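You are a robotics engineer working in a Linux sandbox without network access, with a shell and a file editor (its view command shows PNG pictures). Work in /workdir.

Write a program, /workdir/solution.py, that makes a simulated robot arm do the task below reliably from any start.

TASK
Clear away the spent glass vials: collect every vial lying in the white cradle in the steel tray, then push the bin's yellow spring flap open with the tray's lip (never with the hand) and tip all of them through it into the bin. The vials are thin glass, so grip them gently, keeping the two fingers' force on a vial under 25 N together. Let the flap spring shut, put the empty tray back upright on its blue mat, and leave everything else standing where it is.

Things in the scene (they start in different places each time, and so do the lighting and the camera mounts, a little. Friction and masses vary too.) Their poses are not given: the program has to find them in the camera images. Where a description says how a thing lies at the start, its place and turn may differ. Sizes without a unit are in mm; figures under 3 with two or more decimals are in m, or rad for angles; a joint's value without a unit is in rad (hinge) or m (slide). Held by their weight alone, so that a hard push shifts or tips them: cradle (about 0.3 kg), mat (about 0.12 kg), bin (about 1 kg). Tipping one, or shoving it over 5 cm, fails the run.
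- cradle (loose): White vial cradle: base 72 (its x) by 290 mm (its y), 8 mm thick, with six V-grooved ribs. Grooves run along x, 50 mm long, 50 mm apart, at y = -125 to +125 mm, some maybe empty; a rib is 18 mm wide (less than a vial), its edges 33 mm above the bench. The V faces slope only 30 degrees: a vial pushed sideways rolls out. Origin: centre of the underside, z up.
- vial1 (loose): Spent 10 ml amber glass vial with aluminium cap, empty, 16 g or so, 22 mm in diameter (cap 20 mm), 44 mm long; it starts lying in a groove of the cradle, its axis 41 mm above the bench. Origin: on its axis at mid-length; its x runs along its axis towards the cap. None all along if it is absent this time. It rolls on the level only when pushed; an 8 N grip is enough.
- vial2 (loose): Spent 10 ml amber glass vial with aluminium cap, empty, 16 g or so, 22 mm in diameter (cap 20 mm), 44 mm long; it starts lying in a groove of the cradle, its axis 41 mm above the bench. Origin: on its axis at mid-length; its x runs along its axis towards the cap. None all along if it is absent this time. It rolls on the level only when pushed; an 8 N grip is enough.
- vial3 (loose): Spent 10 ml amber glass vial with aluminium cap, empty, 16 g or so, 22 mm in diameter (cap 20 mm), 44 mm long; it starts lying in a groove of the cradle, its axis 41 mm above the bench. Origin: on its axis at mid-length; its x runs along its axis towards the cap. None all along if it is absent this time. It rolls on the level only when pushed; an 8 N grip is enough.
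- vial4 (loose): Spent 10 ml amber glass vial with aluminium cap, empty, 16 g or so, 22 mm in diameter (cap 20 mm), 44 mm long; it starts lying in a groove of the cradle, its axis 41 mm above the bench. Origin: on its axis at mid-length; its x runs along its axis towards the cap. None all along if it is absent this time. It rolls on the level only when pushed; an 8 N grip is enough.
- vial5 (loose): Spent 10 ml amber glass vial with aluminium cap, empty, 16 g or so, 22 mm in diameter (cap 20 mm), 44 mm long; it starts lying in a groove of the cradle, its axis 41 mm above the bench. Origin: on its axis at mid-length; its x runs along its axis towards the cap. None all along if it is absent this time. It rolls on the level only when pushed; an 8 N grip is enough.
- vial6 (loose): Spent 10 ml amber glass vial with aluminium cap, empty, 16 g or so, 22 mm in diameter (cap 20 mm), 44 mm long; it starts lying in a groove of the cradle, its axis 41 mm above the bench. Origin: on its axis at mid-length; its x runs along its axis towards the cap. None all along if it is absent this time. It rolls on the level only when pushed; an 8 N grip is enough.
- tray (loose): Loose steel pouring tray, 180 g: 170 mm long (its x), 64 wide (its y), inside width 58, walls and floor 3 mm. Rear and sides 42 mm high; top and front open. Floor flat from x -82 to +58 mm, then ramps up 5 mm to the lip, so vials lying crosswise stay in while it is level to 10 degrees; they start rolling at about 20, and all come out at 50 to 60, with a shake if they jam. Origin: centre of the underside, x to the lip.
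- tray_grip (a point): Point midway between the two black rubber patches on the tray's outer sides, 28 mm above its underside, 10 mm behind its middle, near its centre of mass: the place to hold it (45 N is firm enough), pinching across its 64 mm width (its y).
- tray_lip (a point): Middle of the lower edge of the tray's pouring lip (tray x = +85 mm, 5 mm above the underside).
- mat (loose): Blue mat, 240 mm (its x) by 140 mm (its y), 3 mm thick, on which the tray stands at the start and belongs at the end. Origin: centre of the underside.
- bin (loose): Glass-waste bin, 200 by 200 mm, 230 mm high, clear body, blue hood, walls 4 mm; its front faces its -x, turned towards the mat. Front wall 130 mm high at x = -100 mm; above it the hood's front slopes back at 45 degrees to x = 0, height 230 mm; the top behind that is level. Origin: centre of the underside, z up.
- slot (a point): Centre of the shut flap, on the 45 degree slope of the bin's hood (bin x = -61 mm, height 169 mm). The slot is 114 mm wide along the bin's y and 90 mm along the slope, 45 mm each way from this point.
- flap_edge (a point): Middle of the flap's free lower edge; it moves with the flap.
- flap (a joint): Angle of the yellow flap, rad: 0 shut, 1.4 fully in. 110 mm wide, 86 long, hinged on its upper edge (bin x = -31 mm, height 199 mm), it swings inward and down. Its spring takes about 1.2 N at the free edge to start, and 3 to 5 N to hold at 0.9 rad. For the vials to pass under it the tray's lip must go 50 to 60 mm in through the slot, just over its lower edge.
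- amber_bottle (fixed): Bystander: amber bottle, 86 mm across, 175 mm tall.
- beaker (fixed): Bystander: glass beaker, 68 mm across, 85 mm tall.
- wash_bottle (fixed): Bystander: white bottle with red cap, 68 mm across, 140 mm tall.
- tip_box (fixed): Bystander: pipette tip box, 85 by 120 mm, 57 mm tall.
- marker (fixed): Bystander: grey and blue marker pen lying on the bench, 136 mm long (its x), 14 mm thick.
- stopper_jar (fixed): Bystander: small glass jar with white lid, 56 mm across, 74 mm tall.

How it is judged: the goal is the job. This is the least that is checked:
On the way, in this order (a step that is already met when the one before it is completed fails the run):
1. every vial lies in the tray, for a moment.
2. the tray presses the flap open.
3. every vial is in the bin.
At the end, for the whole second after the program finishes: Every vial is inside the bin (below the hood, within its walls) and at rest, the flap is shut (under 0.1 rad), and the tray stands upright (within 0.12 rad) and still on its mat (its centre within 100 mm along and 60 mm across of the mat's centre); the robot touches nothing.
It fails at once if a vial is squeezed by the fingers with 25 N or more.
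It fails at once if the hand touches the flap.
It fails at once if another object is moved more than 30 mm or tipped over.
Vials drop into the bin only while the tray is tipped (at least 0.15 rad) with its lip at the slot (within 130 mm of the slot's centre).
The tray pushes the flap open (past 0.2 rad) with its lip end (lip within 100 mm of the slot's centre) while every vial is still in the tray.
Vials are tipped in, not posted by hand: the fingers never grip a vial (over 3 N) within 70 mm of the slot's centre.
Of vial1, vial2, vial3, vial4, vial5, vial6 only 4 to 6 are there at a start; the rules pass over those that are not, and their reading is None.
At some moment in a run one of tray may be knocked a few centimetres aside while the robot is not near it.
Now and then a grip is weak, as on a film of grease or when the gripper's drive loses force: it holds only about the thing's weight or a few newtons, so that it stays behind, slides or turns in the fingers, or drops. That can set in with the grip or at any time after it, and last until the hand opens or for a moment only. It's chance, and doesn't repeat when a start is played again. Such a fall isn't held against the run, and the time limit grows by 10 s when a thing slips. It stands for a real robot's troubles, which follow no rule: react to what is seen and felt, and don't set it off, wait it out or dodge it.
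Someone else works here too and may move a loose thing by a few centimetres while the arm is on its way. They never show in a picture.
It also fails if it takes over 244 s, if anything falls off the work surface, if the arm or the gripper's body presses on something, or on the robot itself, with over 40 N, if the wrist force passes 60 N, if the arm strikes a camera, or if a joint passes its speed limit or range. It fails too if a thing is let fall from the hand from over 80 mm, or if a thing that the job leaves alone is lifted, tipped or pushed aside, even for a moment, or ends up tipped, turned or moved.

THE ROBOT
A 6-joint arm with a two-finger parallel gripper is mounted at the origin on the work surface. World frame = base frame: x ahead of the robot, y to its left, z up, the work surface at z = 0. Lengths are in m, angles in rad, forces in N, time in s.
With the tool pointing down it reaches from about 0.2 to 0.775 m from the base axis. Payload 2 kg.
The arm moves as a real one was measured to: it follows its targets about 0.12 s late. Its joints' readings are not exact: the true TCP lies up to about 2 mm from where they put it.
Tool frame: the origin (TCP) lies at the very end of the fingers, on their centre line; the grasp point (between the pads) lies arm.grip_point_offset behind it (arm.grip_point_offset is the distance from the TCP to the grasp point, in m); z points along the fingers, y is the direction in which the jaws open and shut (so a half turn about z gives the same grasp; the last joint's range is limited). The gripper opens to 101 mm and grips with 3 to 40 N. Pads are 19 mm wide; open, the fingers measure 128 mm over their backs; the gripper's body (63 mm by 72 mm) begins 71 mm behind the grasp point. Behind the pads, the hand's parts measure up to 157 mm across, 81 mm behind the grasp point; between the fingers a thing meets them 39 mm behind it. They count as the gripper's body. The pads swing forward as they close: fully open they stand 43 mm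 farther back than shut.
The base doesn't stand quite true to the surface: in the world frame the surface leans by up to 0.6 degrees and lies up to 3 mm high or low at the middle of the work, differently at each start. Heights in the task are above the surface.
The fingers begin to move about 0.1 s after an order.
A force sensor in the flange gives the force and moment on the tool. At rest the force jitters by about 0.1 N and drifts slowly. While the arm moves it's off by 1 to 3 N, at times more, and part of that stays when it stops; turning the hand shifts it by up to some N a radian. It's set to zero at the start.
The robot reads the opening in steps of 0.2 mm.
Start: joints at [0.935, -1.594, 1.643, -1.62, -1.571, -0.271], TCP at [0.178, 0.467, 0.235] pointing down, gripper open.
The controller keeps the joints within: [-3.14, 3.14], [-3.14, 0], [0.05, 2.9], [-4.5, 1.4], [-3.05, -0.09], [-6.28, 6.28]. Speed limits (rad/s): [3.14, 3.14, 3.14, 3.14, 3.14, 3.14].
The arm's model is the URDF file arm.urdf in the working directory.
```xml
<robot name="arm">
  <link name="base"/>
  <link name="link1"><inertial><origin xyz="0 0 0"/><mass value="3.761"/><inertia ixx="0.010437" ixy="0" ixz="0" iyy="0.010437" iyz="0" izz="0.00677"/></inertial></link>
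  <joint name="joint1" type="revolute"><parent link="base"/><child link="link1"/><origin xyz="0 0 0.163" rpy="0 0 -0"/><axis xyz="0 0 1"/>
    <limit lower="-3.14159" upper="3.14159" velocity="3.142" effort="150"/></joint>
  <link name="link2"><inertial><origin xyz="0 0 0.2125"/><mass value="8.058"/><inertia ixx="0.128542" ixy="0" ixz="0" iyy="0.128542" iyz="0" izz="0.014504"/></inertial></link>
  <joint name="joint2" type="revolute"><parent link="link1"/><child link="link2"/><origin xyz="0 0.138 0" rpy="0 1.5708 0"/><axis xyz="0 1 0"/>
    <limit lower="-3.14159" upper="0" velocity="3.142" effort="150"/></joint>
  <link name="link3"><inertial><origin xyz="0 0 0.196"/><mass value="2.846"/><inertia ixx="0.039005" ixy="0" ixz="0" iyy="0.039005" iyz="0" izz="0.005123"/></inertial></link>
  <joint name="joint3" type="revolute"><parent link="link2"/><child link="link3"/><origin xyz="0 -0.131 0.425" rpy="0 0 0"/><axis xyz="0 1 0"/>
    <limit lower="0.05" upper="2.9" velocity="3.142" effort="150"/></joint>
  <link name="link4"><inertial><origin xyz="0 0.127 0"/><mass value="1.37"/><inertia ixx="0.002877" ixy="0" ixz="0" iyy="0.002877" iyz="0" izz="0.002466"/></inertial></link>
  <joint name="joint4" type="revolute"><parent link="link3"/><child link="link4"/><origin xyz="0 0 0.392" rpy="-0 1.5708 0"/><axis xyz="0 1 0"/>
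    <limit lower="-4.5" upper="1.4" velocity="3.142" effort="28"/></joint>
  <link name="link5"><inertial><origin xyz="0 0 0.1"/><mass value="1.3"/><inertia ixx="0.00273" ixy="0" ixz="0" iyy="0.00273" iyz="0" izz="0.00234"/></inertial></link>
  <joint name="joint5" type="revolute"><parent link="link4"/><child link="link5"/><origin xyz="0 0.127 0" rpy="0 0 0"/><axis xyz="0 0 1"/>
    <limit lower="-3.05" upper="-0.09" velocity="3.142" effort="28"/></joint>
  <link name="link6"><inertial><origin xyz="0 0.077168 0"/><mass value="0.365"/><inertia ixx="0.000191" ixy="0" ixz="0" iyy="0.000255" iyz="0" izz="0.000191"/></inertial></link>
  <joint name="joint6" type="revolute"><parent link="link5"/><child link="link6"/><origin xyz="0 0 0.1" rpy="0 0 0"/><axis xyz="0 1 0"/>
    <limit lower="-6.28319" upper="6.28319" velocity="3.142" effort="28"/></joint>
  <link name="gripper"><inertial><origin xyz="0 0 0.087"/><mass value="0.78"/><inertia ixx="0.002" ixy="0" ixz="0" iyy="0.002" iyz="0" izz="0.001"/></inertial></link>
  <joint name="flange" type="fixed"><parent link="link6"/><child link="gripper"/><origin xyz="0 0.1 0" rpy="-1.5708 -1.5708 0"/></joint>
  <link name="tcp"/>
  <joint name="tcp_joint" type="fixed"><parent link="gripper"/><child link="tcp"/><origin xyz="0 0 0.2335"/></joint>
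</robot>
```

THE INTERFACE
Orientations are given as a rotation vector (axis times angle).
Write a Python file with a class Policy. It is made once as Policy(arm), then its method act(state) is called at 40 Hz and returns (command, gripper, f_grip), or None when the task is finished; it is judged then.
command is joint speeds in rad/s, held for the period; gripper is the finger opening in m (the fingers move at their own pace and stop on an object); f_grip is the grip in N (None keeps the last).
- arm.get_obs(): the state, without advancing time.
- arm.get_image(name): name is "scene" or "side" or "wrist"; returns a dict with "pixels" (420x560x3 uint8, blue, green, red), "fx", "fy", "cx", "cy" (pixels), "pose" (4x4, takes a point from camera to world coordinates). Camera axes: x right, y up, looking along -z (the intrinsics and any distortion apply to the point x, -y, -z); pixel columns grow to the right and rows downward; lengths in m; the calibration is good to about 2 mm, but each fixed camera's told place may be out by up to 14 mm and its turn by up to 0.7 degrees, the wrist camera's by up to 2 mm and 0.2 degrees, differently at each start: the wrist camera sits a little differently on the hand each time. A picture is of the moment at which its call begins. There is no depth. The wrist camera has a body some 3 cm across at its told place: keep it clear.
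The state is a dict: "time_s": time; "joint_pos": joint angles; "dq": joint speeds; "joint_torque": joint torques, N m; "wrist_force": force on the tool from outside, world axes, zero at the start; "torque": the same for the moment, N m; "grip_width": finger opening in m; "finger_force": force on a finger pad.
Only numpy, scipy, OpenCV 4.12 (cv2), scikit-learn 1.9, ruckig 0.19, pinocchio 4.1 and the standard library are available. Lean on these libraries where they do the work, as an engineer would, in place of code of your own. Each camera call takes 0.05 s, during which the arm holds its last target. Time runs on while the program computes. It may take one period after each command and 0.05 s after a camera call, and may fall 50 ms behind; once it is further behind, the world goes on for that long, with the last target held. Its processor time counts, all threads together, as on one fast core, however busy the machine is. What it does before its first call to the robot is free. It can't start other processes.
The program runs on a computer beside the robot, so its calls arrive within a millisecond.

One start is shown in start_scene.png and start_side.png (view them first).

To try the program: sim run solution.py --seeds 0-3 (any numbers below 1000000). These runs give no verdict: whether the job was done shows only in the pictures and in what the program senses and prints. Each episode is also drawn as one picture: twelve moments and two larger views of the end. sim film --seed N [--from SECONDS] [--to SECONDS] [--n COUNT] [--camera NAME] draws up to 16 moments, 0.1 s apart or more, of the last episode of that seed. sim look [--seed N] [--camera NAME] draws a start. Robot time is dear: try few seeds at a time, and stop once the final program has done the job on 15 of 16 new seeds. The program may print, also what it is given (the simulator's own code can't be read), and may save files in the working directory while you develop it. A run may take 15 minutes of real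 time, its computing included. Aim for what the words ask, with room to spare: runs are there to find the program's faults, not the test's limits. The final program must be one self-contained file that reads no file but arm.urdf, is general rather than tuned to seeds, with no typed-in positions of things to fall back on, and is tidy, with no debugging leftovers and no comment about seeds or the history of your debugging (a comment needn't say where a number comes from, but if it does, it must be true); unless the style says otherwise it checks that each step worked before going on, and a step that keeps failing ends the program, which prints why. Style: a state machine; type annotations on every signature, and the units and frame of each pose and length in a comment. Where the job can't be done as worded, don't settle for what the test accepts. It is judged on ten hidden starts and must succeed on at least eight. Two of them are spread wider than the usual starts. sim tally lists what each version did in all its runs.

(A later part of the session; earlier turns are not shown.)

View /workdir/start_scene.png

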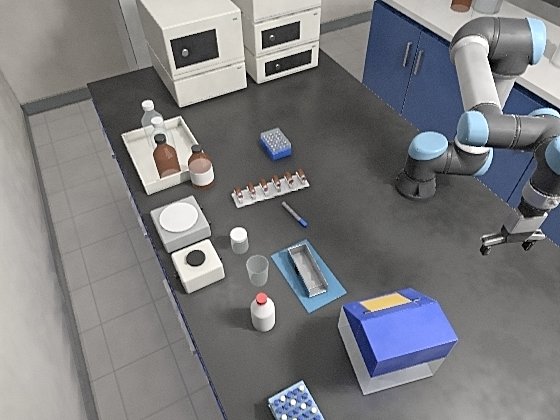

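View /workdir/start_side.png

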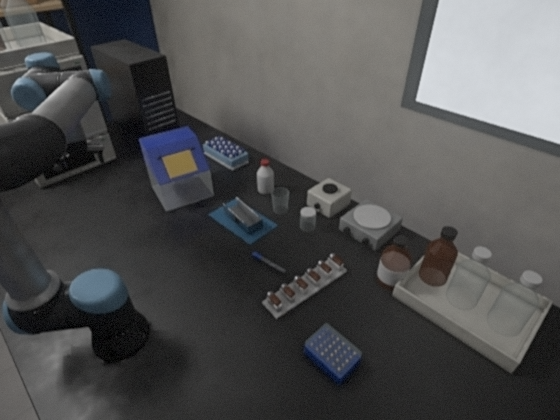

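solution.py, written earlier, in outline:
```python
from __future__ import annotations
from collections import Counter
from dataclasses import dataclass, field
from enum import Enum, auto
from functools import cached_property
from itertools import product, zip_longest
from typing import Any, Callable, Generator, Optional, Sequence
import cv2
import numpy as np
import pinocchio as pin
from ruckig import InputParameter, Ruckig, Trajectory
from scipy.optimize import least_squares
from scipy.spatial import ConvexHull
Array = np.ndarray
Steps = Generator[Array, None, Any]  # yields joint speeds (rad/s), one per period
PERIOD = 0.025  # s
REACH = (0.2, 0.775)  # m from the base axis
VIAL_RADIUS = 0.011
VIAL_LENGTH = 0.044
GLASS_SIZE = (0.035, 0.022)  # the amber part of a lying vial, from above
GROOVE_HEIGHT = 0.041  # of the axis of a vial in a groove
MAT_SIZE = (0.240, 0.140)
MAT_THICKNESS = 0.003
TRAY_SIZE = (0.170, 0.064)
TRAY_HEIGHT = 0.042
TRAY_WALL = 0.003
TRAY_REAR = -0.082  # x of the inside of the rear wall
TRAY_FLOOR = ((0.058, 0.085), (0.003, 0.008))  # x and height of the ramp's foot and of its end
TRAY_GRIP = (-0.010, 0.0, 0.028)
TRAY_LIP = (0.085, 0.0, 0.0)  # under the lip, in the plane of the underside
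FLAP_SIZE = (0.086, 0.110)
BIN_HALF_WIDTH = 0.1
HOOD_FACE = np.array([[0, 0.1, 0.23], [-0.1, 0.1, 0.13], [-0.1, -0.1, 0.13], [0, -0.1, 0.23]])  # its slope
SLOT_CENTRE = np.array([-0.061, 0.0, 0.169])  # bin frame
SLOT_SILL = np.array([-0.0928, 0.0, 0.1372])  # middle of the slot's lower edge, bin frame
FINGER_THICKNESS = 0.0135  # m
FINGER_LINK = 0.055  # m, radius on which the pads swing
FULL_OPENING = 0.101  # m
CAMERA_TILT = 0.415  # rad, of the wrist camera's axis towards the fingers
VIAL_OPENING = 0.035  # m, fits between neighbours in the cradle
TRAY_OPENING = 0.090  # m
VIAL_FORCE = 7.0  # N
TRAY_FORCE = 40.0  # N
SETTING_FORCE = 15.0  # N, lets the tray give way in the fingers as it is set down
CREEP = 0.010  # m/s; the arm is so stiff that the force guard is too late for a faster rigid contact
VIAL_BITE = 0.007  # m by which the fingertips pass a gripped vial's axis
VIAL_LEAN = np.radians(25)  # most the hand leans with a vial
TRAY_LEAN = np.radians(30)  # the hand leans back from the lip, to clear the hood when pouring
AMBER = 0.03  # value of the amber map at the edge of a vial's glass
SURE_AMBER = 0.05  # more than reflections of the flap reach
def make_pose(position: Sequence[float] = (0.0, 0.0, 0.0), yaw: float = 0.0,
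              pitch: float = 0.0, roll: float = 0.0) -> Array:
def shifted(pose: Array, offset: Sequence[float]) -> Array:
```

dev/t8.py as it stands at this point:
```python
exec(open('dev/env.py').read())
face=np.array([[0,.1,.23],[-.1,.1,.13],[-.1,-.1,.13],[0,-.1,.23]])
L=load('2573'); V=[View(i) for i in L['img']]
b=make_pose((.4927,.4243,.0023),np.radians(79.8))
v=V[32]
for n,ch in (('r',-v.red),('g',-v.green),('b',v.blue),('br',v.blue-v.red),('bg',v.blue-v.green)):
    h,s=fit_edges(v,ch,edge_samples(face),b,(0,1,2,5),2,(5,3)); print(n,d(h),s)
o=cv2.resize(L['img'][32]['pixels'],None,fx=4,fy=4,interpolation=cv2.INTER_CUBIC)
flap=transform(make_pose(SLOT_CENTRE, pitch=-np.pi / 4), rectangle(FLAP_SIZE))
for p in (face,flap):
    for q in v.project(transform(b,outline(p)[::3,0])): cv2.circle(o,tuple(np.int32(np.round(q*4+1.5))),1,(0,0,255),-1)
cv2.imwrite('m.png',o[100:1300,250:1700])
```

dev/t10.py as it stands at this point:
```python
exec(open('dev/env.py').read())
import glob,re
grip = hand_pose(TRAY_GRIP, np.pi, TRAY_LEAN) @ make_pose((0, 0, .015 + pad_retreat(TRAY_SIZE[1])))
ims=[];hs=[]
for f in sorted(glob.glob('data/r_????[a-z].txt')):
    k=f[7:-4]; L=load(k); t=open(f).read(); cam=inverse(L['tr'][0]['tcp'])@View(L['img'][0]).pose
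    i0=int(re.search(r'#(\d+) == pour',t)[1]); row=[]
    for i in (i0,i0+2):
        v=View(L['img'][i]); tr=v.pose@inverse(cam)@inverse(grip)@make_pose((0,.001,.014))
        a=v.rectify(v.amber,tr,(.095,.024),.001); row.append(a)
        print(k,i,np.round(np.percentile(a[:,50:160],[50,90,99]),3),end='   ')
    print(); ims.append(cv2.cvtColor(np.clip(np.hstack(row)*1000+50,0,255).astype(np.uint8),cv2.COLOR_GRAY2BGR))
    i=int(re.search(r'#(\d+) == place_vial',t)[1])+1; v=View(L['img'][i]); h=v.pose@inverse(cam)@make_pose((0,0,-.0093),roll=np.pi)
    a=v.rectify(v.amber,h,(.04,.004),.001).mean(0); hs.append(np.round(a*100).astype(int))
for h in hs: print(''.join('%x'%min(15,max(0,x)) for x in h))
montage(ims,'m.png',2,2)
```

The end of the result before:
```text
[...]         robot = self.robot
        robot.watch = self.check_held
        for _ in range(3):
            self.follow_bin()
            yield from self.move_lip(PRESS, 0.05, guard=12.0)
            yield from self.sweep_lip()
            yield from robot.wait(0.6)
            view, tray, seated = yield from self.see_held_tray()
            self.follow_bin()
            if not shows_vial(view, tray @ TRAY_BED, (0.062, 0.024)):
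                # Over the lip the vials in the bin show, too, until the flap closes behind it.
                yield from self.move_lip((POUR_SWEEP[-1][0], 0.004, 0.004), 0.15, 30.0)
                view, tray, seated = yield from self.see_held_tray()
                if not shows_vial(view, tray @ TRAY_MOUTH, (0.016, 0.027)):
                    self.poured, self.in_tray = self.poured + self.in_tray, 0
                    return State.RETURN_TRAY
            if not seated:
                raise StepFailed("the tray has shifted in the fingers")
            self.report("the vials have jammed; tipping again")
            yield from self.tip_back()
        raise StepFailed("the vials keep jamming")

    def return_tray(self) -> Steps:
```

```bash
cd /workdir && cat > dev/inj2.py <<'E'
# fault injection: weak grip on the tray
_ev=[None]
def _hook(name,delay):
    g=getattr(Policy,name)
    def h(self):
        if _ev[0] is None: _ev[0]=_L['t']+delay
        return (yield from g(self))
    setattr(Policy,name,h)
_hook(_STATE,_DELAY)
_a2=Policy.act; _over=[False]
def _a3(self,st):
    r=_a2(self,st)
    if r is None or _ev[0] is None or _over[0] or st['time_s']<_ev[0]: return r
    if r[1]>0.066 or st['time_s']>_ev[0]+_FOR: _over[0]=True; return r
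    return (r[0], _OPEN or r[1], 3.0)
Policy.act=_a3
E
cat > dev/inj3.py <<'E'
# fault injection: stand the first vial on the bench
_pv=Policy.place_vial; _n=[0]
_cg2=Policy.choose_grasp
def _c2(self,v):
    g=_cg2(self,v)
    if _n[0]==0: g.pose=hand_pose(v.place,yaw_of(g.pose),-.6)@make_pose((0,0,.002+pad_retreat(.022)))
    return g
Policy.choose_grasp=_c2
_svl=Policy.sight_vial
def _s2(self,p,e,t):
    r=yield from _svl(self,p,e,t)
    return True if _n[0]==0 and t<.01 else r
Policy.sight_vial=_s2
def _p(self):
    _n[0]+=1
    if _n[0]>1: return (yield from _pv(self))
    r=self.robot; y=0.0
    p=hand_pose((0.32,-0.05,0.12),y,-.6+np.pi/2)
    yield from r.move(hand_pose((0.32,-0.05,0.15),y,-.6)); yield from r.move(p)
    yield from r.move(at_height(p,0.04),0.1); yield from r.touch_down(at_height(p,0.012),0.01,2.0); yield from r.settle()
    yield from self.release(0.012); yield from r.move(r.tcp@make_pose((0,0,-.05)),0.05)
    return State.SURVEY
Policy.place_vial=_p
E
mk(){ (cat dev/dbg.py; echo "_FEW=2; $2"; cat dev/few.py $3) > dev/dbg$1.py; }
mk a "_STATE='open_flap';_DELAY=1.3;_FOR=0.25;_OPEN=0.0645" dev/inj2.py
mk b "_STATE='pour';_DELAY=0.1;_FOR=99;_OPEN=None" dev/inj2.py
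mk c "_STATE='return_tray';_DELAY=2.0;_FOR=99;_OPEN=0.0655" dev/inj2.py
mk d "" dev/inj3.py
(sim run dev/dbga.py --seeds 3; sim run dev/dbgb.py --seeds 5; sim run dev/dbgc.py --seeds 6; sim run dev/dbgd.py --seeds 10) 2>&1
```

```text
seed 3: ran (88.43 s, 1.5 s of it while the program computed)
  peaks (forces smoothed over 0.04 s; joint_speed as a share of its limit): {'wrist_N': 9.11, 'joint_speed': 0.72}; upsets: ['tray knocked at 33.8 s', 'bin was moved 25 mm at 39.0 s']
  printed:
    [  5.7 s] 2 vials loose, 0 in the tray, 0 poured
    [ 37.4 s] 0 vials loose, 2 in the tray, 0 poured
    [ 47.4 s] OPEN_FLAP failed: the grip has gone weak
    [ 47.8 s] RETURN_TRAY failed: the thing slipped out of the fingers
    [ 53.9 s] 0 vials loose, 3 in the tray, 0 poured
    [ 84.6 s] 0 vials loose, 0 in the tray, 3 poured
    [ 86.9 s] finished: all 2 vials poured, the flap is shut, the tray is on its mat
    saved 2561b
seed 3 drawn, picture: /workdir/pics/film_34_3.png
1 run
seed 5: stopped at 230.44 s: the program stopped with an error, or used up its computing time (230.44 s, 3.64 s of it while the program computed)
  peaks (forces smoothed over 0.04 s; joint_speed as a share of its limit): {'wrist_N': 11.38, 'joint_speed': 0.75}; upsets: ['tray knocked at 19.8 s']
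  printed:
    Traceback (most recent call last):
      File "/workdir/dev/dbgb.py", line 1447, in _a3
        r=_a2(self,st)
      File "/workdir/dev/dbgb.py", line 1426, in _a
        _pk.dump(_L, open(f'/workdir/data/r_{k}.pkl', 'wb')); open(f'/workdir/data/r_{k}.txt', 'w').write('\n'.join(_L['log'])+'\n'); print('saved', k)
        ~~~~~~~~^^^^^^^^^^^^^^^^^^^^^^^^^^^^^^^^^^^^^^^^^^^^
    OSError: [Errno 27] File too large
    [  6.1 s] 2 vials loose, 0 in the tray, 0 poured
    [ 39.0 s] 0 vials loose, 2 in the tray, 0 poured
    [ 61.4 s] 0 vials loose, 2 in the tray, 0 poured
    [ 74.0 s] POUR failed: the tray has shifted in the fingers
    [ 88.4 s] 1 vials loose, 0 in the tray, 0 poured
    [121.7 s] 0 vials loose, 1 in the tray, 0 poured
    [149.5 s] 1 vials loose, 0 in the tray, 1 poured
    [177.2 s] 0 vials loose, 1 in the tray, 1 poured
    [188.5 s] OPEN_FLAP failed: the tray has shifted in the fingers
    [200.7 s] 0 vials loose, 1 in the tray, 1 poured
    [228.2 s] 0 vials loose, 0 in the tray, 2 poured
    [230.2 s] finished: all 2 vials poured, the flap is shut, the tray is on its mat
seed 5 drawn, picture: /workdir/pics/film_35_5.png
1 run
seed 6: ran (109.57 s, 2.85 s of it while the program computed)
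  peaks (forces smoothed over 0.04 s; joint_speed as a share of its limit): {'wrist_N': 26.89, 'joint_speed': 0.74}; upsets: ['tray knocked at 7.4 s']
  printed:
    [  5.7 s] 2 vials loose, 0 in the tray, 0 poured
    [ 12.1 s] PICK_VIAL failed: the grip has gone weak
    [ 19.4 s] 2 vials loose, 0 in the tray, 0 poured
    [ 52.2 s] 0 vials loose, 2 in the tray, 0 poured
    [ 69.5 s] RETURN_TRAY failed: the thing slipped out of the fingers
    [ 77.6 s] SURVEY failed: no upright tray in sight
    [ 83.7 s] SURVEY failed: no upright tray in sight
    [ 89.7 s] SURVEY failed: no upright tray in sight
    [ 95.8 s] SURVEY failed: no upright tray in sight
    [101.7 s] SURVEY failed: no upright tray in sight
    [107.9 s] SURVEY failed: no upright tray in sight
    [107.9 s] giving up, as SURVEY keeps failing
    saved 2547b
seed 6 drawn, picture: /workdir/pics/film_36_6.png
1 run
seed 10: ran (89.68 s, 0.8 s of it while the program computed)
  peaks (forces smoothed over 0.04 s; joint_speed as a share of its limit): {'wrist_N': 9.86, 'joint_speed': 0.72}; upsets: ['tray knocked at 54.1 s']
  printed:
    [  5.7 s] 2 vials loose, 0 in the tray, 0 poured
    [ 26.3 s] 2 vials loose, 0 in the tray, 0 poured
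    [ 59.5 s] 0 vials loose, 2 in the tray, 0 poured
    [ 86.1 s] 0 vials loose, 0 in the tray, 2 poured
    [ 88.2 s] finished: all 2 vials poured, the flap is shut, the tray is on its mat
    saved 2556b
seed 10 drawn, picture: /workdir/pics/film_37_10.png
1 run
```

View /workdir/pics/film_35_5.png

View /workdir/pics/film_36_6.png

```bash
cd /workdir && ls -laS data | head -5; sed -n '/open_flap/,$p' data/r_2561b.txt | grep -v "track_tray.* 0.[012]"; grep "grasp \|==\|load" data/r_2556b.txt; sim film --seed 5 --from 45 --to 80 --n 16 --camera side
```

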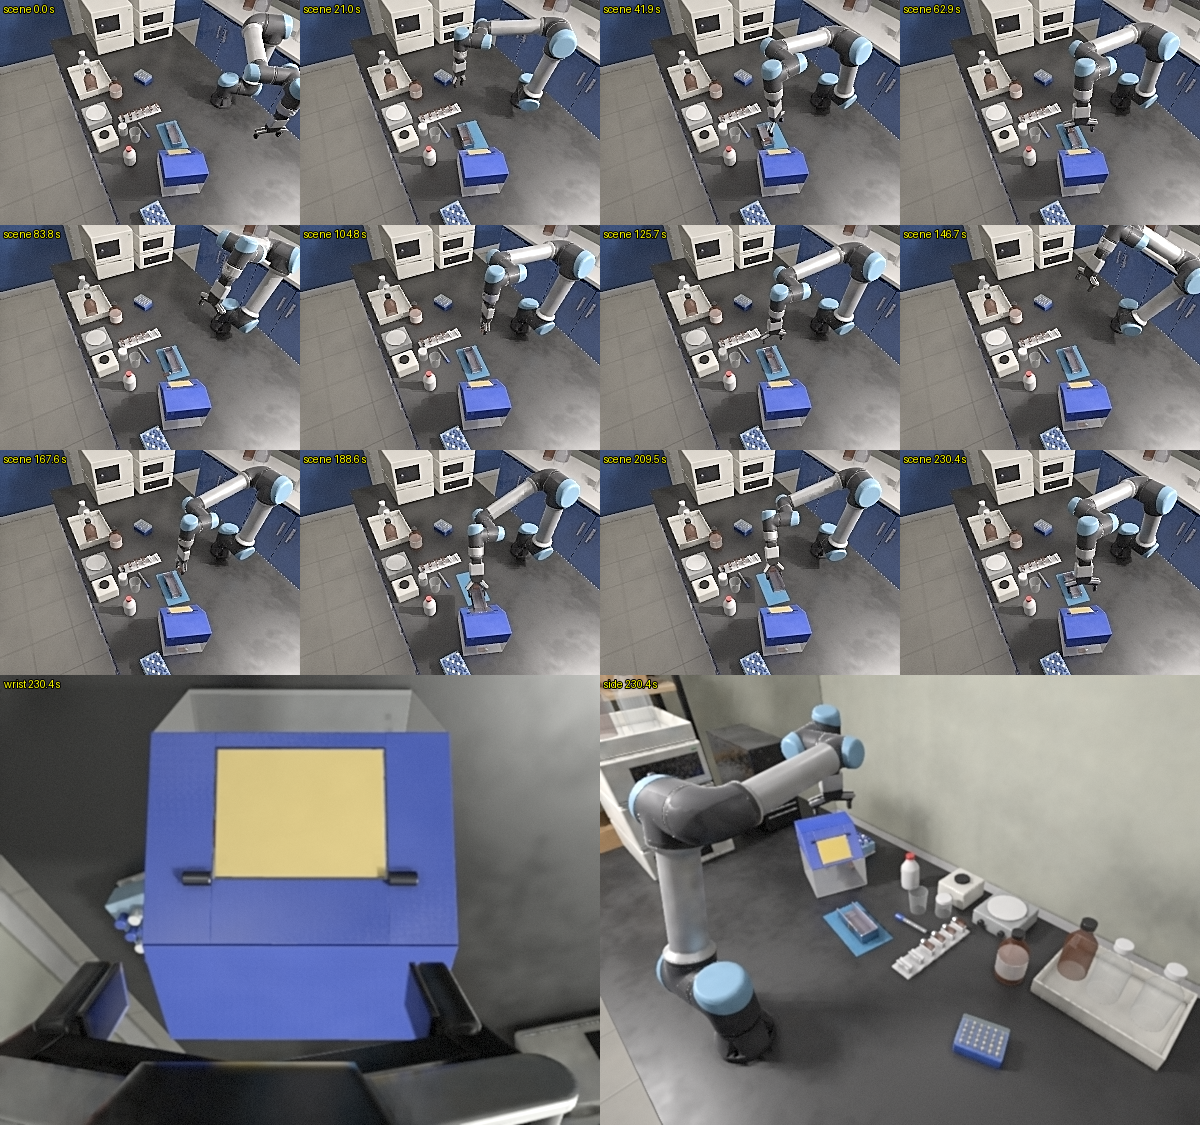

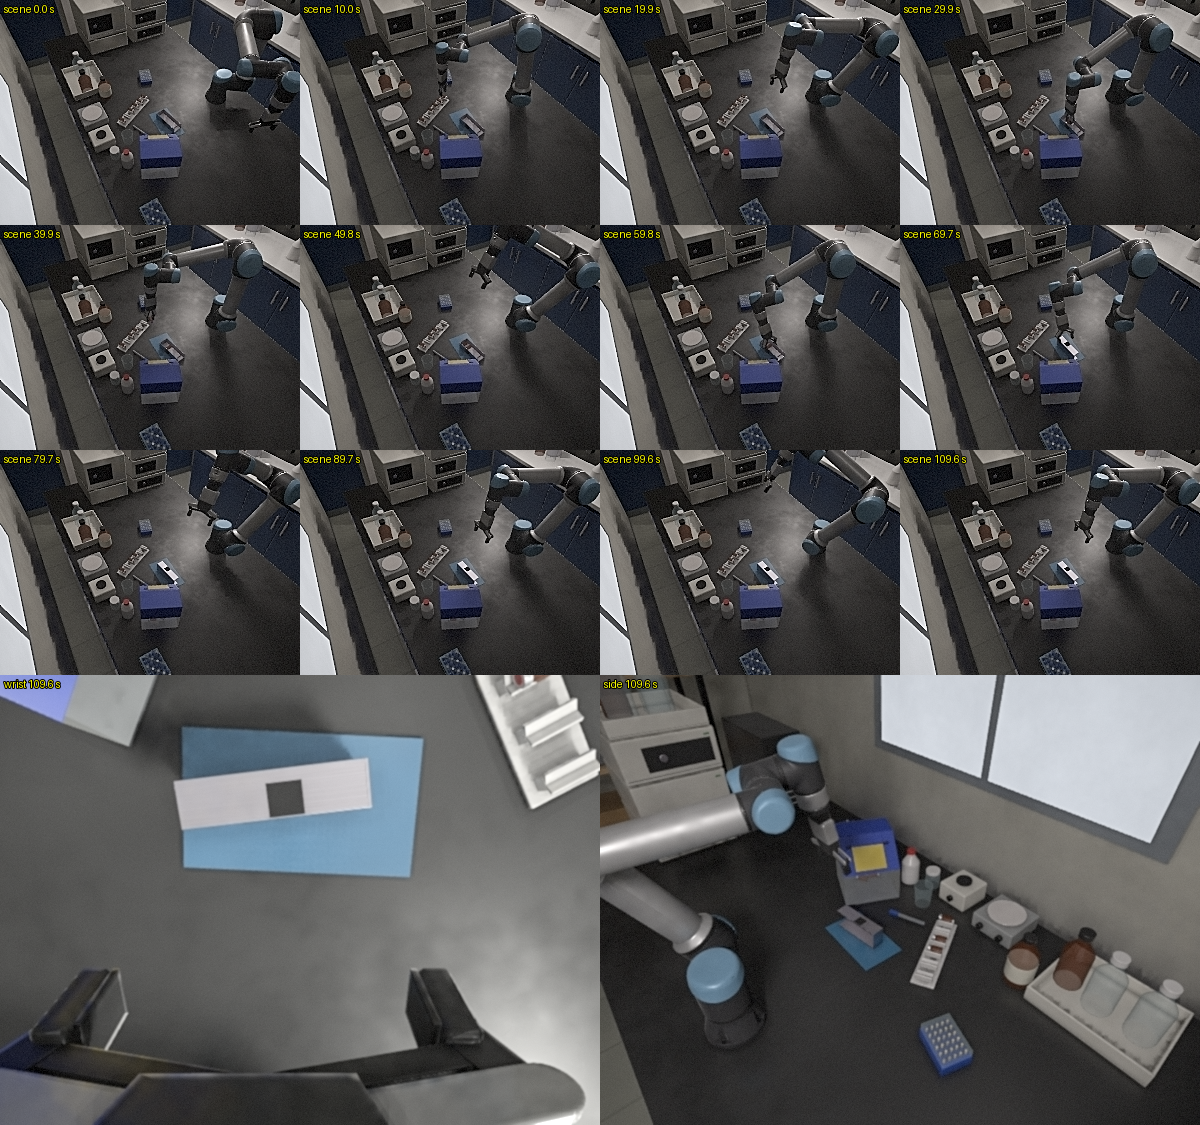

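```text
total 1007020
-rw-r--r-- 1 agent agent 67108864 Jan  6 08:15 r_2454b.pkl
-rw-r--r-- 1 agent agent 63017485 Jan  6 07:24 r_2427b.pkl
-rw-r--r-- 1 agent agent 51830464 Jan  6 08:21 r_2547b.pkl
-rw-r--r-- 1 agent agent 49396643 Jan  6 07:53 r_2391b.pkl
46.1 #23 == open_flap
47.4 #23 !! OPEN_FLAP failed: the grip has gone weak
47.4 #23 == recover
47.4 #23 == return_tray
47.8 #23 !! RETURN_TRAY failed: the thing slipped out of the fingers
47.8 #23 == recover
48.1 #23 == survey
53.9 #27 locate_mat [ 0.5377 -0.0864 -0.0014]@82.8 0.8263
53.9 #27 locate_tray [ 0.47   -0.0678  0.0016]@-118.8 0.9950
53.9 #27 tray_load 3 0.0600 
53.9 #27 !! 0 vials loose, 3 in the tray, 0 poured
53.9 #27 == locate_bin
56.1 #28 locate_bin [0.5269 0.4032 0.0018]@75.5 1.0000
56.1 #29 track_hood [0.533  0.403  0.0018]@75.6 0.7617
56.1 #29 == grasp_tray
59.2 #30 locate_tray [ 0.4702 -0.0667  0.0016]@-118.9 0.9900
62.7 #32 track_tray [-0.0014 -0.     -0.0025] [0.  1.8 0. ] 0.4461
62.7 #32 track_tray [-0.0015 -0.     -0.0027] [0.  1.9 0. ] 0.4804
62.7 #32 == open_flap
66.2 #33 track_tray [-0.0014  0.     -0.0027] [0.  1.8 0. ] 0.3578
66.2 #33 track_tray [-0.0014  0.     -0.0027] [-0.   1.8  0. ] 0.3578
66.2 #34 track_hood [0.5332 0.403  0.0018]@75.8 0.7532
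68.2 #35 track_tray [-0.0017  0.     -0.0004] [0.  0.9 0. ] 0.3137
68.2 #35 track_tray [-0.0017  0.     -0.0004] [0.  0.9 0. ] 0.3137
68.2 #35 == pour
68.2 #36 track_hood [0.533  0.4032 0.0018]@75.5 0.7957
70.5 #37 track_tray [-0.0011  0.     -0.0024] [-0.   1.9  0. ] 0.4608
70.5 #37 track_tray [-0.0011  0.     -0.0026] [0. 2. 0.] 0.4657
70.5 #38 track_hood [0.5337 0.4036 0.0018]@75.5 0.8170
70.5 #38 shows_vial False 
71.4 #39 track_tray [-0.0012  0.     -0.0027] [0.  2.1 0. ] 0.4559
71.4 #39 track_tray [-0.0013  0.     -0.003 ] [0.  2.3 0. ] 0.4559
71.4 #39 shows_vial False 
71.4 #39 == return_tray
77.9 #39 == survey
84.6 #43 locate_mat [ 0.5376 -0.0864 -0.001 ]@82.8 1.0000
84.6 #43 locate_tray [ 0.5382 -0.0864  0.002 ]@82.9 1.0000
84.6 #43 tray_load 0 -0.0820 
84.6 #43 !! 0 vials loose, 0 in the tray, 3 poured
84.6 #43 == verify
86.9 #44 locate_bin [0.527  0.4034 0.002 ]@75.4 1.0000
86.9 #45 track_hood [0.5339 0.4035 0.002 ]@75.8 0.7745
86.9 #45 shows_vial False 
86.9 #45 !! finished: all 2 vials poured, the flap is shut, the tray is on its mat
0.1 #0 == survey
5.7 #6 tray_load 0 -0.0820 
5.7 #6 == pick_vial
8.3 #8 grasp [ 0.3603 -0.2883  0.0429] 68.8408 up False stray False 0 -> [ 0.3603 -0.2883  0.0342]@68.8 0.0220 0.0000 False
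20.3 #9 == survey
26.3 #13 tray_load 0 -0.0820 
26.3 #13 == pick_vial
27.6 #14 grasp [ 0.3233 -0.0495  0.0272] 0.0000 up True stray True 332 -> [ 0.3215 -0.0491  0.0232]@-12.4 0.0220 -65.0000 False
34.7 #14 == place_vial
36.4 #15 tray_load 0 -0.0820 
40.6 #15 == pick_vial
42.9 #17 grasp [ 0.4069 -0.3064  0.043 ] 68.8749 up False stray False 0 -> [ 0.4069 -0.3064  0.0343]@68.9 0.0220 0.0000 False
46.9 #18 == place_vial
48.2 #19 tray_load 1 -0.0210 
53.7 #19 == survey
59.5 #23 tray_load 2 0.0440 
59.5 #23 == locate_bin
61.4 #25 == grasp_tray
66.8 #28 == open_flap
70.4 #31 == pour
73.3 #35 == return_tray
79.3 #35 == survey
86.1 #39 tray_load 0 -0.0820 
86.1 #39 == verify
picture: /workdir/pics/part_8_5.png
```

```bash
cd /workdir && rm data/r_2454b.pkl; grep -h grip_point -r dev/probe*.py | head -3; cat > dev/t12.py <<'E'
exec(open('dev/env.py').read())
import glob,re
sets=[]
for f in sorted(glob.glob('data/r_????[a-z].txt')):
    L=load(f[7:12]); idx=[]; 
    for a in L['log']:
        if 'track_tray' in a:
            i=int(re.search(r'#(\d+)',a)[1])
            if i not in idx: idx.append(i)
    cam=inverse(L['tr'][0]['tcp'])@np.array(L['img'][0]['pose'])
    sets.append((f[7:12],cam,[(i,L['img'][i]) for i in idx]))
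pickle.dump(sets,open('data/held.pkl','wb'))
print([(s[0],len(s[2])) for s in sets])
E
python3 dev/t12.py; grep -n "grip_point_offset" dev/t*.py dev/p2.py | head
```

```text
        print([a for a in dir(arm) if not a.startswith('_')], arm.grip_point_offset)
        grip = hand_pose(TRAY_GRIP, np.pi, TRAY_LEAN) @ make_pose((0, 0, robot.arm.grip_point_offset + pad_retreat(TRAY_SIZE[1])))
[('2367a', 5), ('2381a', 8), ('2391a', 5), ('2391b', 5), ('2399a', 5), ('2399b', 4), ('2399c', 0), ('2418a', 7), ('2427a', 5), ('2427b', 5), ('2435a', 6), ('2454a', 5), ('2469a', 5), ('2509a', 5), ('2539a', 5), ('2539b', 7), ('2547a', 5), ('2547b', 6), ('2556a', 5), ('2556b', 6), ('2561a', 5), ('2561b', 8), ('2620a', 5)]
```

```bash
cd /workdir && cat > dev/t13.py <<'E'
exec(open('dev/env.py').read())
import solution as S
sets=pickle.load(open('data/held.pkl','rb'))
reach=make_pose((0,0,.015+pad_retreat(.064)-.001)); held=inverse(hand_pose(TRAY_GRIP,np.pi,TRAY_LEAN)@reach)
ims=[]
for k,cam,l in sets:
    if k not in ('2367a','2427b','2561b','2454a','2547b','2620a'): continue
    for n,(i,im) in enumerate(l[:5]):
        v=View(im); e=v.pose@inverse(cam)@held
        if n==0: bias=inverse(S.track_tray(v,e,(0,1,2,4,5),(8,4,2))[0])@e
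        p=e@inverse(bias); s=S.track_tray(v,p,(0,2,4),(2,2))[1]
        px=im['pixels'].copy(); x,y=-.085,.032
        wall=np.array([[x,y,.042],[x,y,0],[x,-y,0],[x,-y,.042]]); rim=rim_edges(); E=np.concatenate([rim[rim[:,0,0]<.02],edge_samples(wall)])
        for q in v.project(transform(p,E[:,0])): cv2.circle(px,(int(q[0]),int(q[1])),1,(0,0,255),-1)
        cv2.putText(px,f"{k} {i} {s:.2f}",(90,50),0,.6,(0,255,255),2); ims.append(px[30:330,80:420])
cv2.imwrite('m.png',np.vstack([np.hstack(ims[i:i+5]) for i in range(0,len(ims),5)]))
E
python3 dev/t13.py
```

View /workdir/m.png

```text
Traceback (most recent call last):
  File "/workdir/dev/t13.py", line 2, in <module>
    import solution as S
ModuleNotFoundError: No module named 'solution'
```

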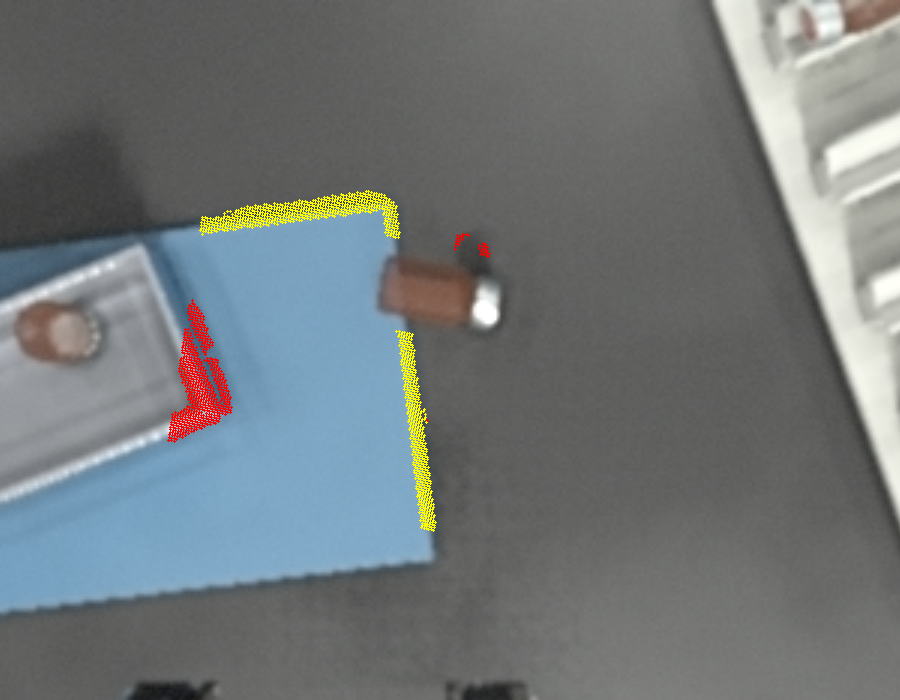

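```bash
cd /workdir && sed -i 's/^import solution as S/sys.path.insert(0,"."); import solution as S/' dev/t13.py && python3 dev/t13.py
```

View /workdir/m.png

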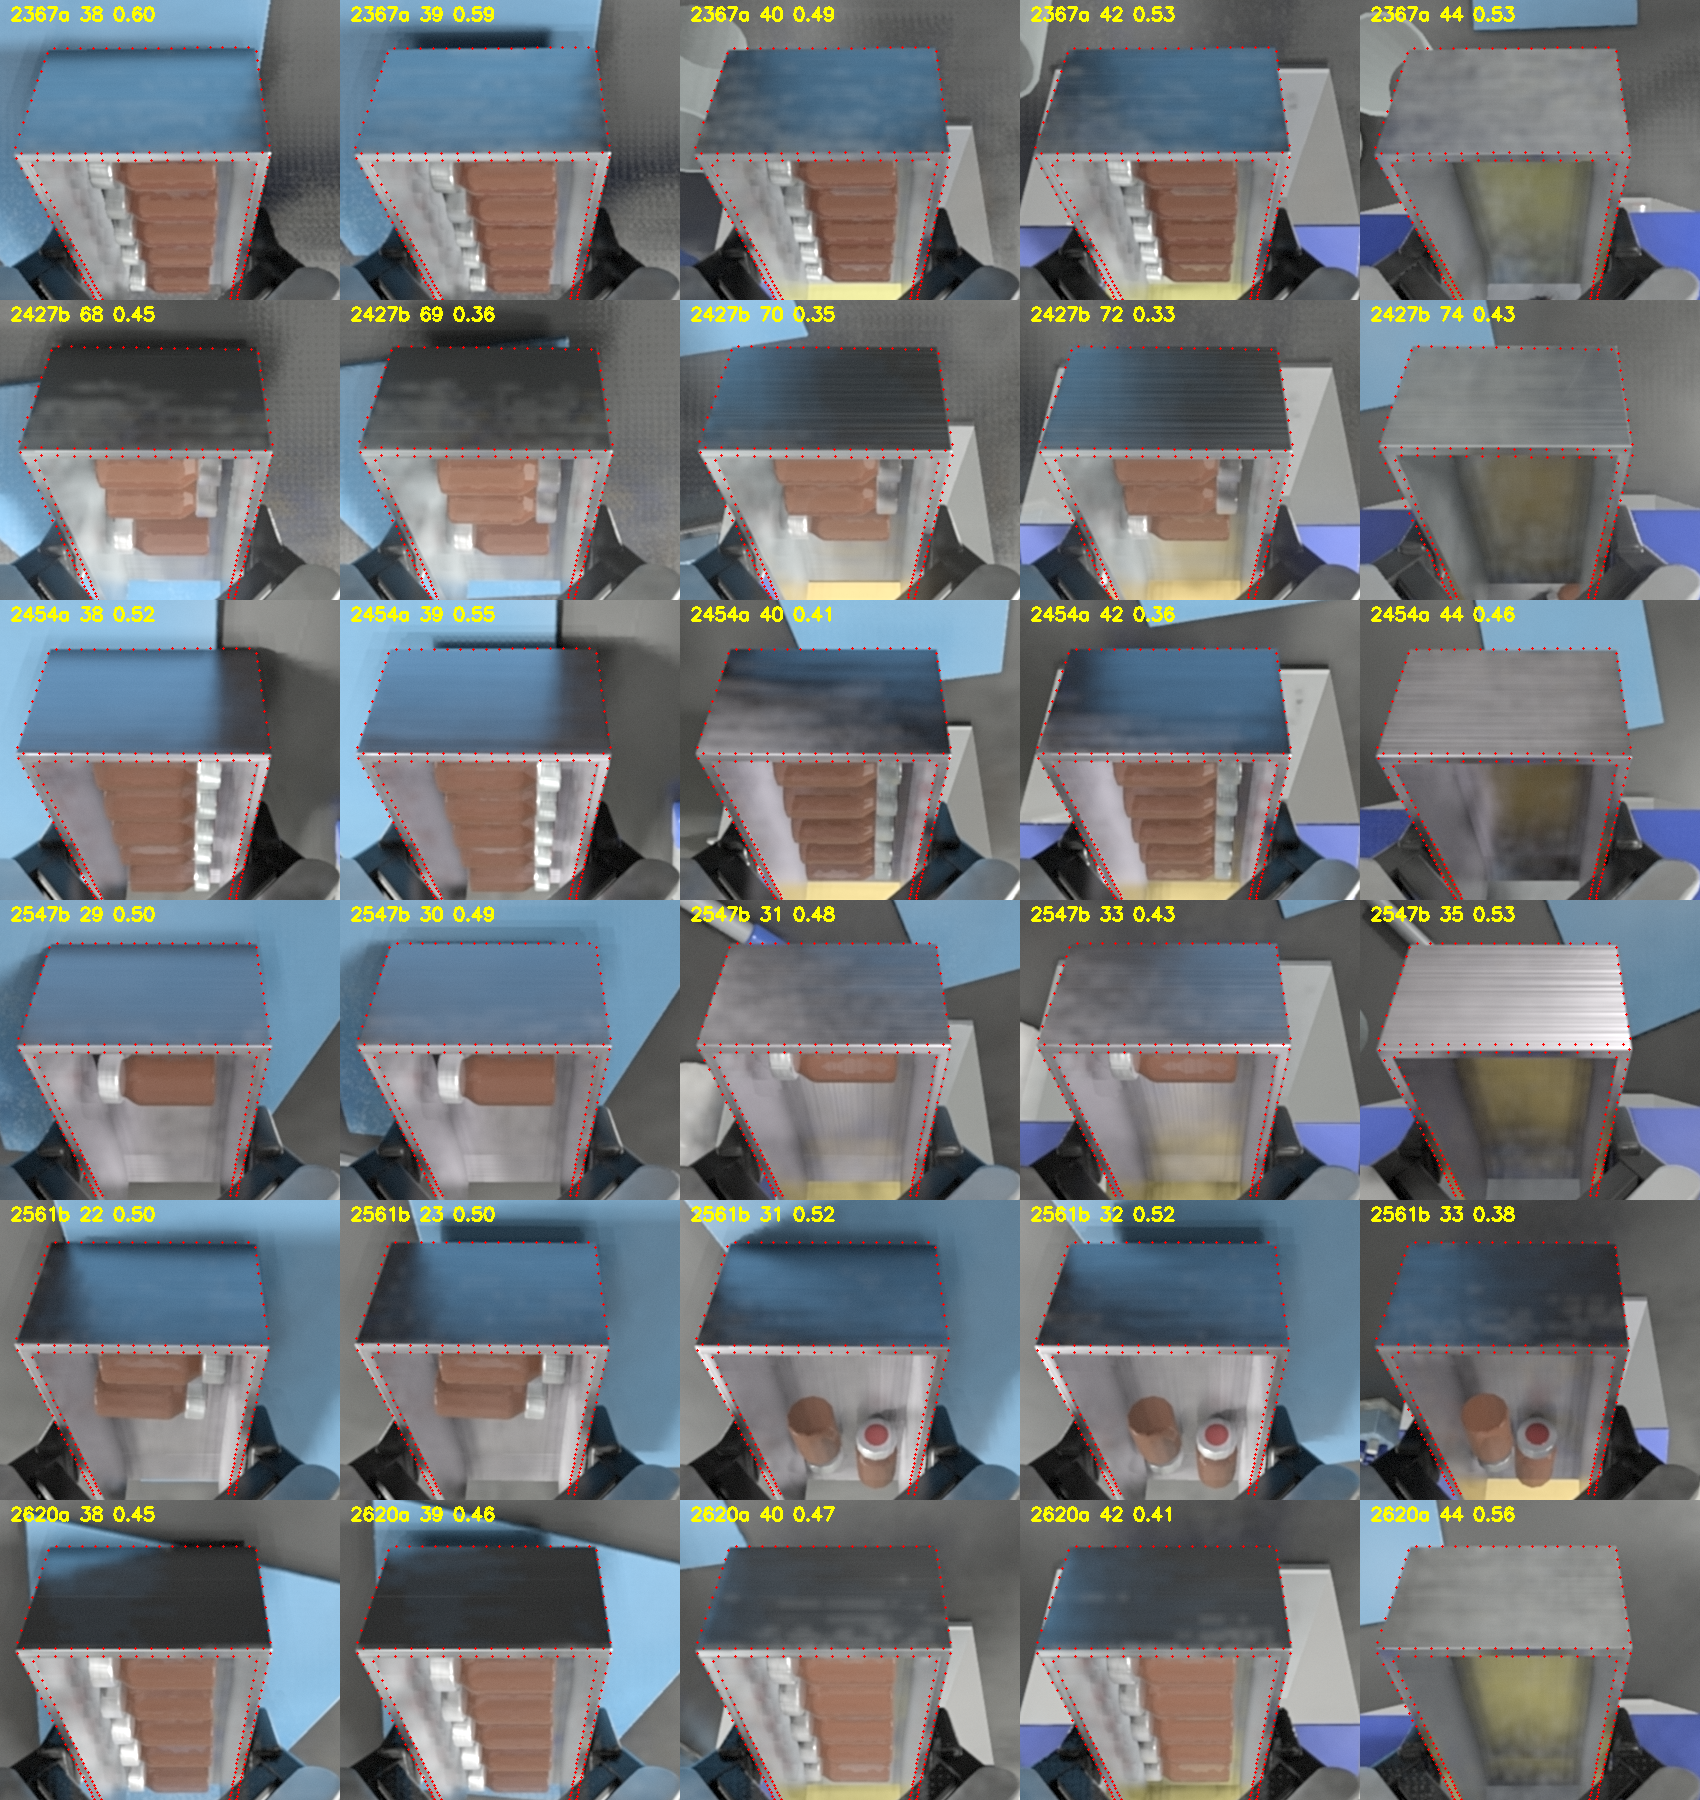

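```bash
cd /workdir && cat > dev/t14.py <<'E'
exec(open('dev/env.py').read())
sys.path.insert(0,"."); import solution as S
from multiprocessing import Pool
sets=pickle.load(open('data/held.pkl','rb'))
reach=make_pose((0,0,.015+pad_retreat(.064)-.001)); held=inverse(hand_pose(TRAY_GRIP,np.pi,TRAY_LEAN)@reach)
G=make_pose(TRAY_GRIP); rim=np.array([-.085,0,.042])
def fits(v,e):
    f=[S.track_tray(v,e,(0,2,4),(2,2)),S.track_tray(v,e,(0,2,4),(8,4,2))]
    f+=[S.track_tray(v,e@G@make_pose((0,0,s),pitch=p)@inverse(G),(0,2,4),(8,4,2)) for s in (0,-.008) for p in np.radians(np.arange(-24,25,6))]
    return [(s,np.linalg.norm(transform(p,rim)-transform(e,rim)),*pose_gap(p,e)) for p,s in f]
def job(a):
    k,cam,l=a; out=[]
    for n,(i,im) in enumerate(l):
        v=View(im); e=v.pose@inverse(cam)@held
        if n==0 or (k,i) in (('2561b',31),): bias=inverse(S.track_tray(v,e,(0,1,2,4,5),(8,4,2))[0])@e; continue
        p=e@inverse(bias)
        out.append((k,i,[fits(v,p@G@make_pose((0,0,s),pitch=np.radians(a))@inverse(G)) for s,a in ((0,0),(0,6),(0,-6),(.006,0),(0,40),(0,-40))]))
    return out
if __name__=='__main__':
    with Pool(4) as p: R=sum(p.map(job,[s for s in sets if s[0] not in ('2435a','2381a','2539b')]),[])
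    pickle.dump(R,open('data/fits.pkl','wb'))
E
python3 dev/t14.py; python3 - <<'E'
import pickle,numpy as np
R=pickle.load(open('/workdir/data/fits.pkl','rb')); A=np.array([r[2] for r in R]); print(A.shape)
np.set_printoptions(precision=2,suppress=True,linewidth=200)
for h,n in enumerate(('true','+6','-6','sag6','+40','-40')):
    a=A[:,h]; near=a[...,1]<.003
    s=np.where(near,a[...,0],0).max(1); o=np.where(~near,a[...,0],0).max(1)
    print(n,'seated support',np.percentile(s,[0,5,50,95,100]),'other',np.percentile(o,[0,5,50,95,100]),'diff',np.percentile(s-o,[0,5,50,95,100]), 'first two',np.percentile(np.where(near,a[...,0],0)[:,:2].max(1),[0,5,50,95,100]))
E
```

```text
(81, 6, 20, 4)
true seated support [0.   0.31 0.48 0.58 0.69] other [0.22 0.25 0.31 0.37 0.55] diff [-0.55 -0.03  0.15  0.3   0.39] first two [0.   0.31 0.48 0.57 0.66]
+6 seated support [0.15 0.19 0.25 0.32 0.37] other [0.3  0.33 0.48 0.57 0.68] diff [-0.4  -0.35 -0.22 -0.05 -0.03] first two [0.15 0.18 0.24 0.32 0.37]
-6 seated support [0.16 0.22 0.27 0.34 0.36] other [0.31 0.34 0.48 0.58 0.68] diff [-0.43 -0.35 -0.19 -0.05 -0.04] first two [0.16 0.2  0.26 0.34 0.36]
sag6 seated support [0.14 0.17 0.25 0.31 0.34] other [0.31 0.34 0.47 0.57 0.67] diff [-0.47 -0.36 -0.22 -0.08 -0.02] first two [0.14 0.17 0.23 0.29 0.32]
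+40 seated support [0.08 0.1  0.17 0.23 0.28] other [0.2  0.23 0.26 0.31 0.37] diff [-0.22 -0.15 -0.1  -0.03 -0.02] first two [0.08 0.09 0.17 0.22 0.28]
-40 seated support [0.   0.   0.18 0.32 0.36] other [0.19 0.23 0.29 0.35 0.42] diff [-0.34 -0.3  -0.09  0.    0.01] first two [0.   0.   0.16 0.31 0.36]
```

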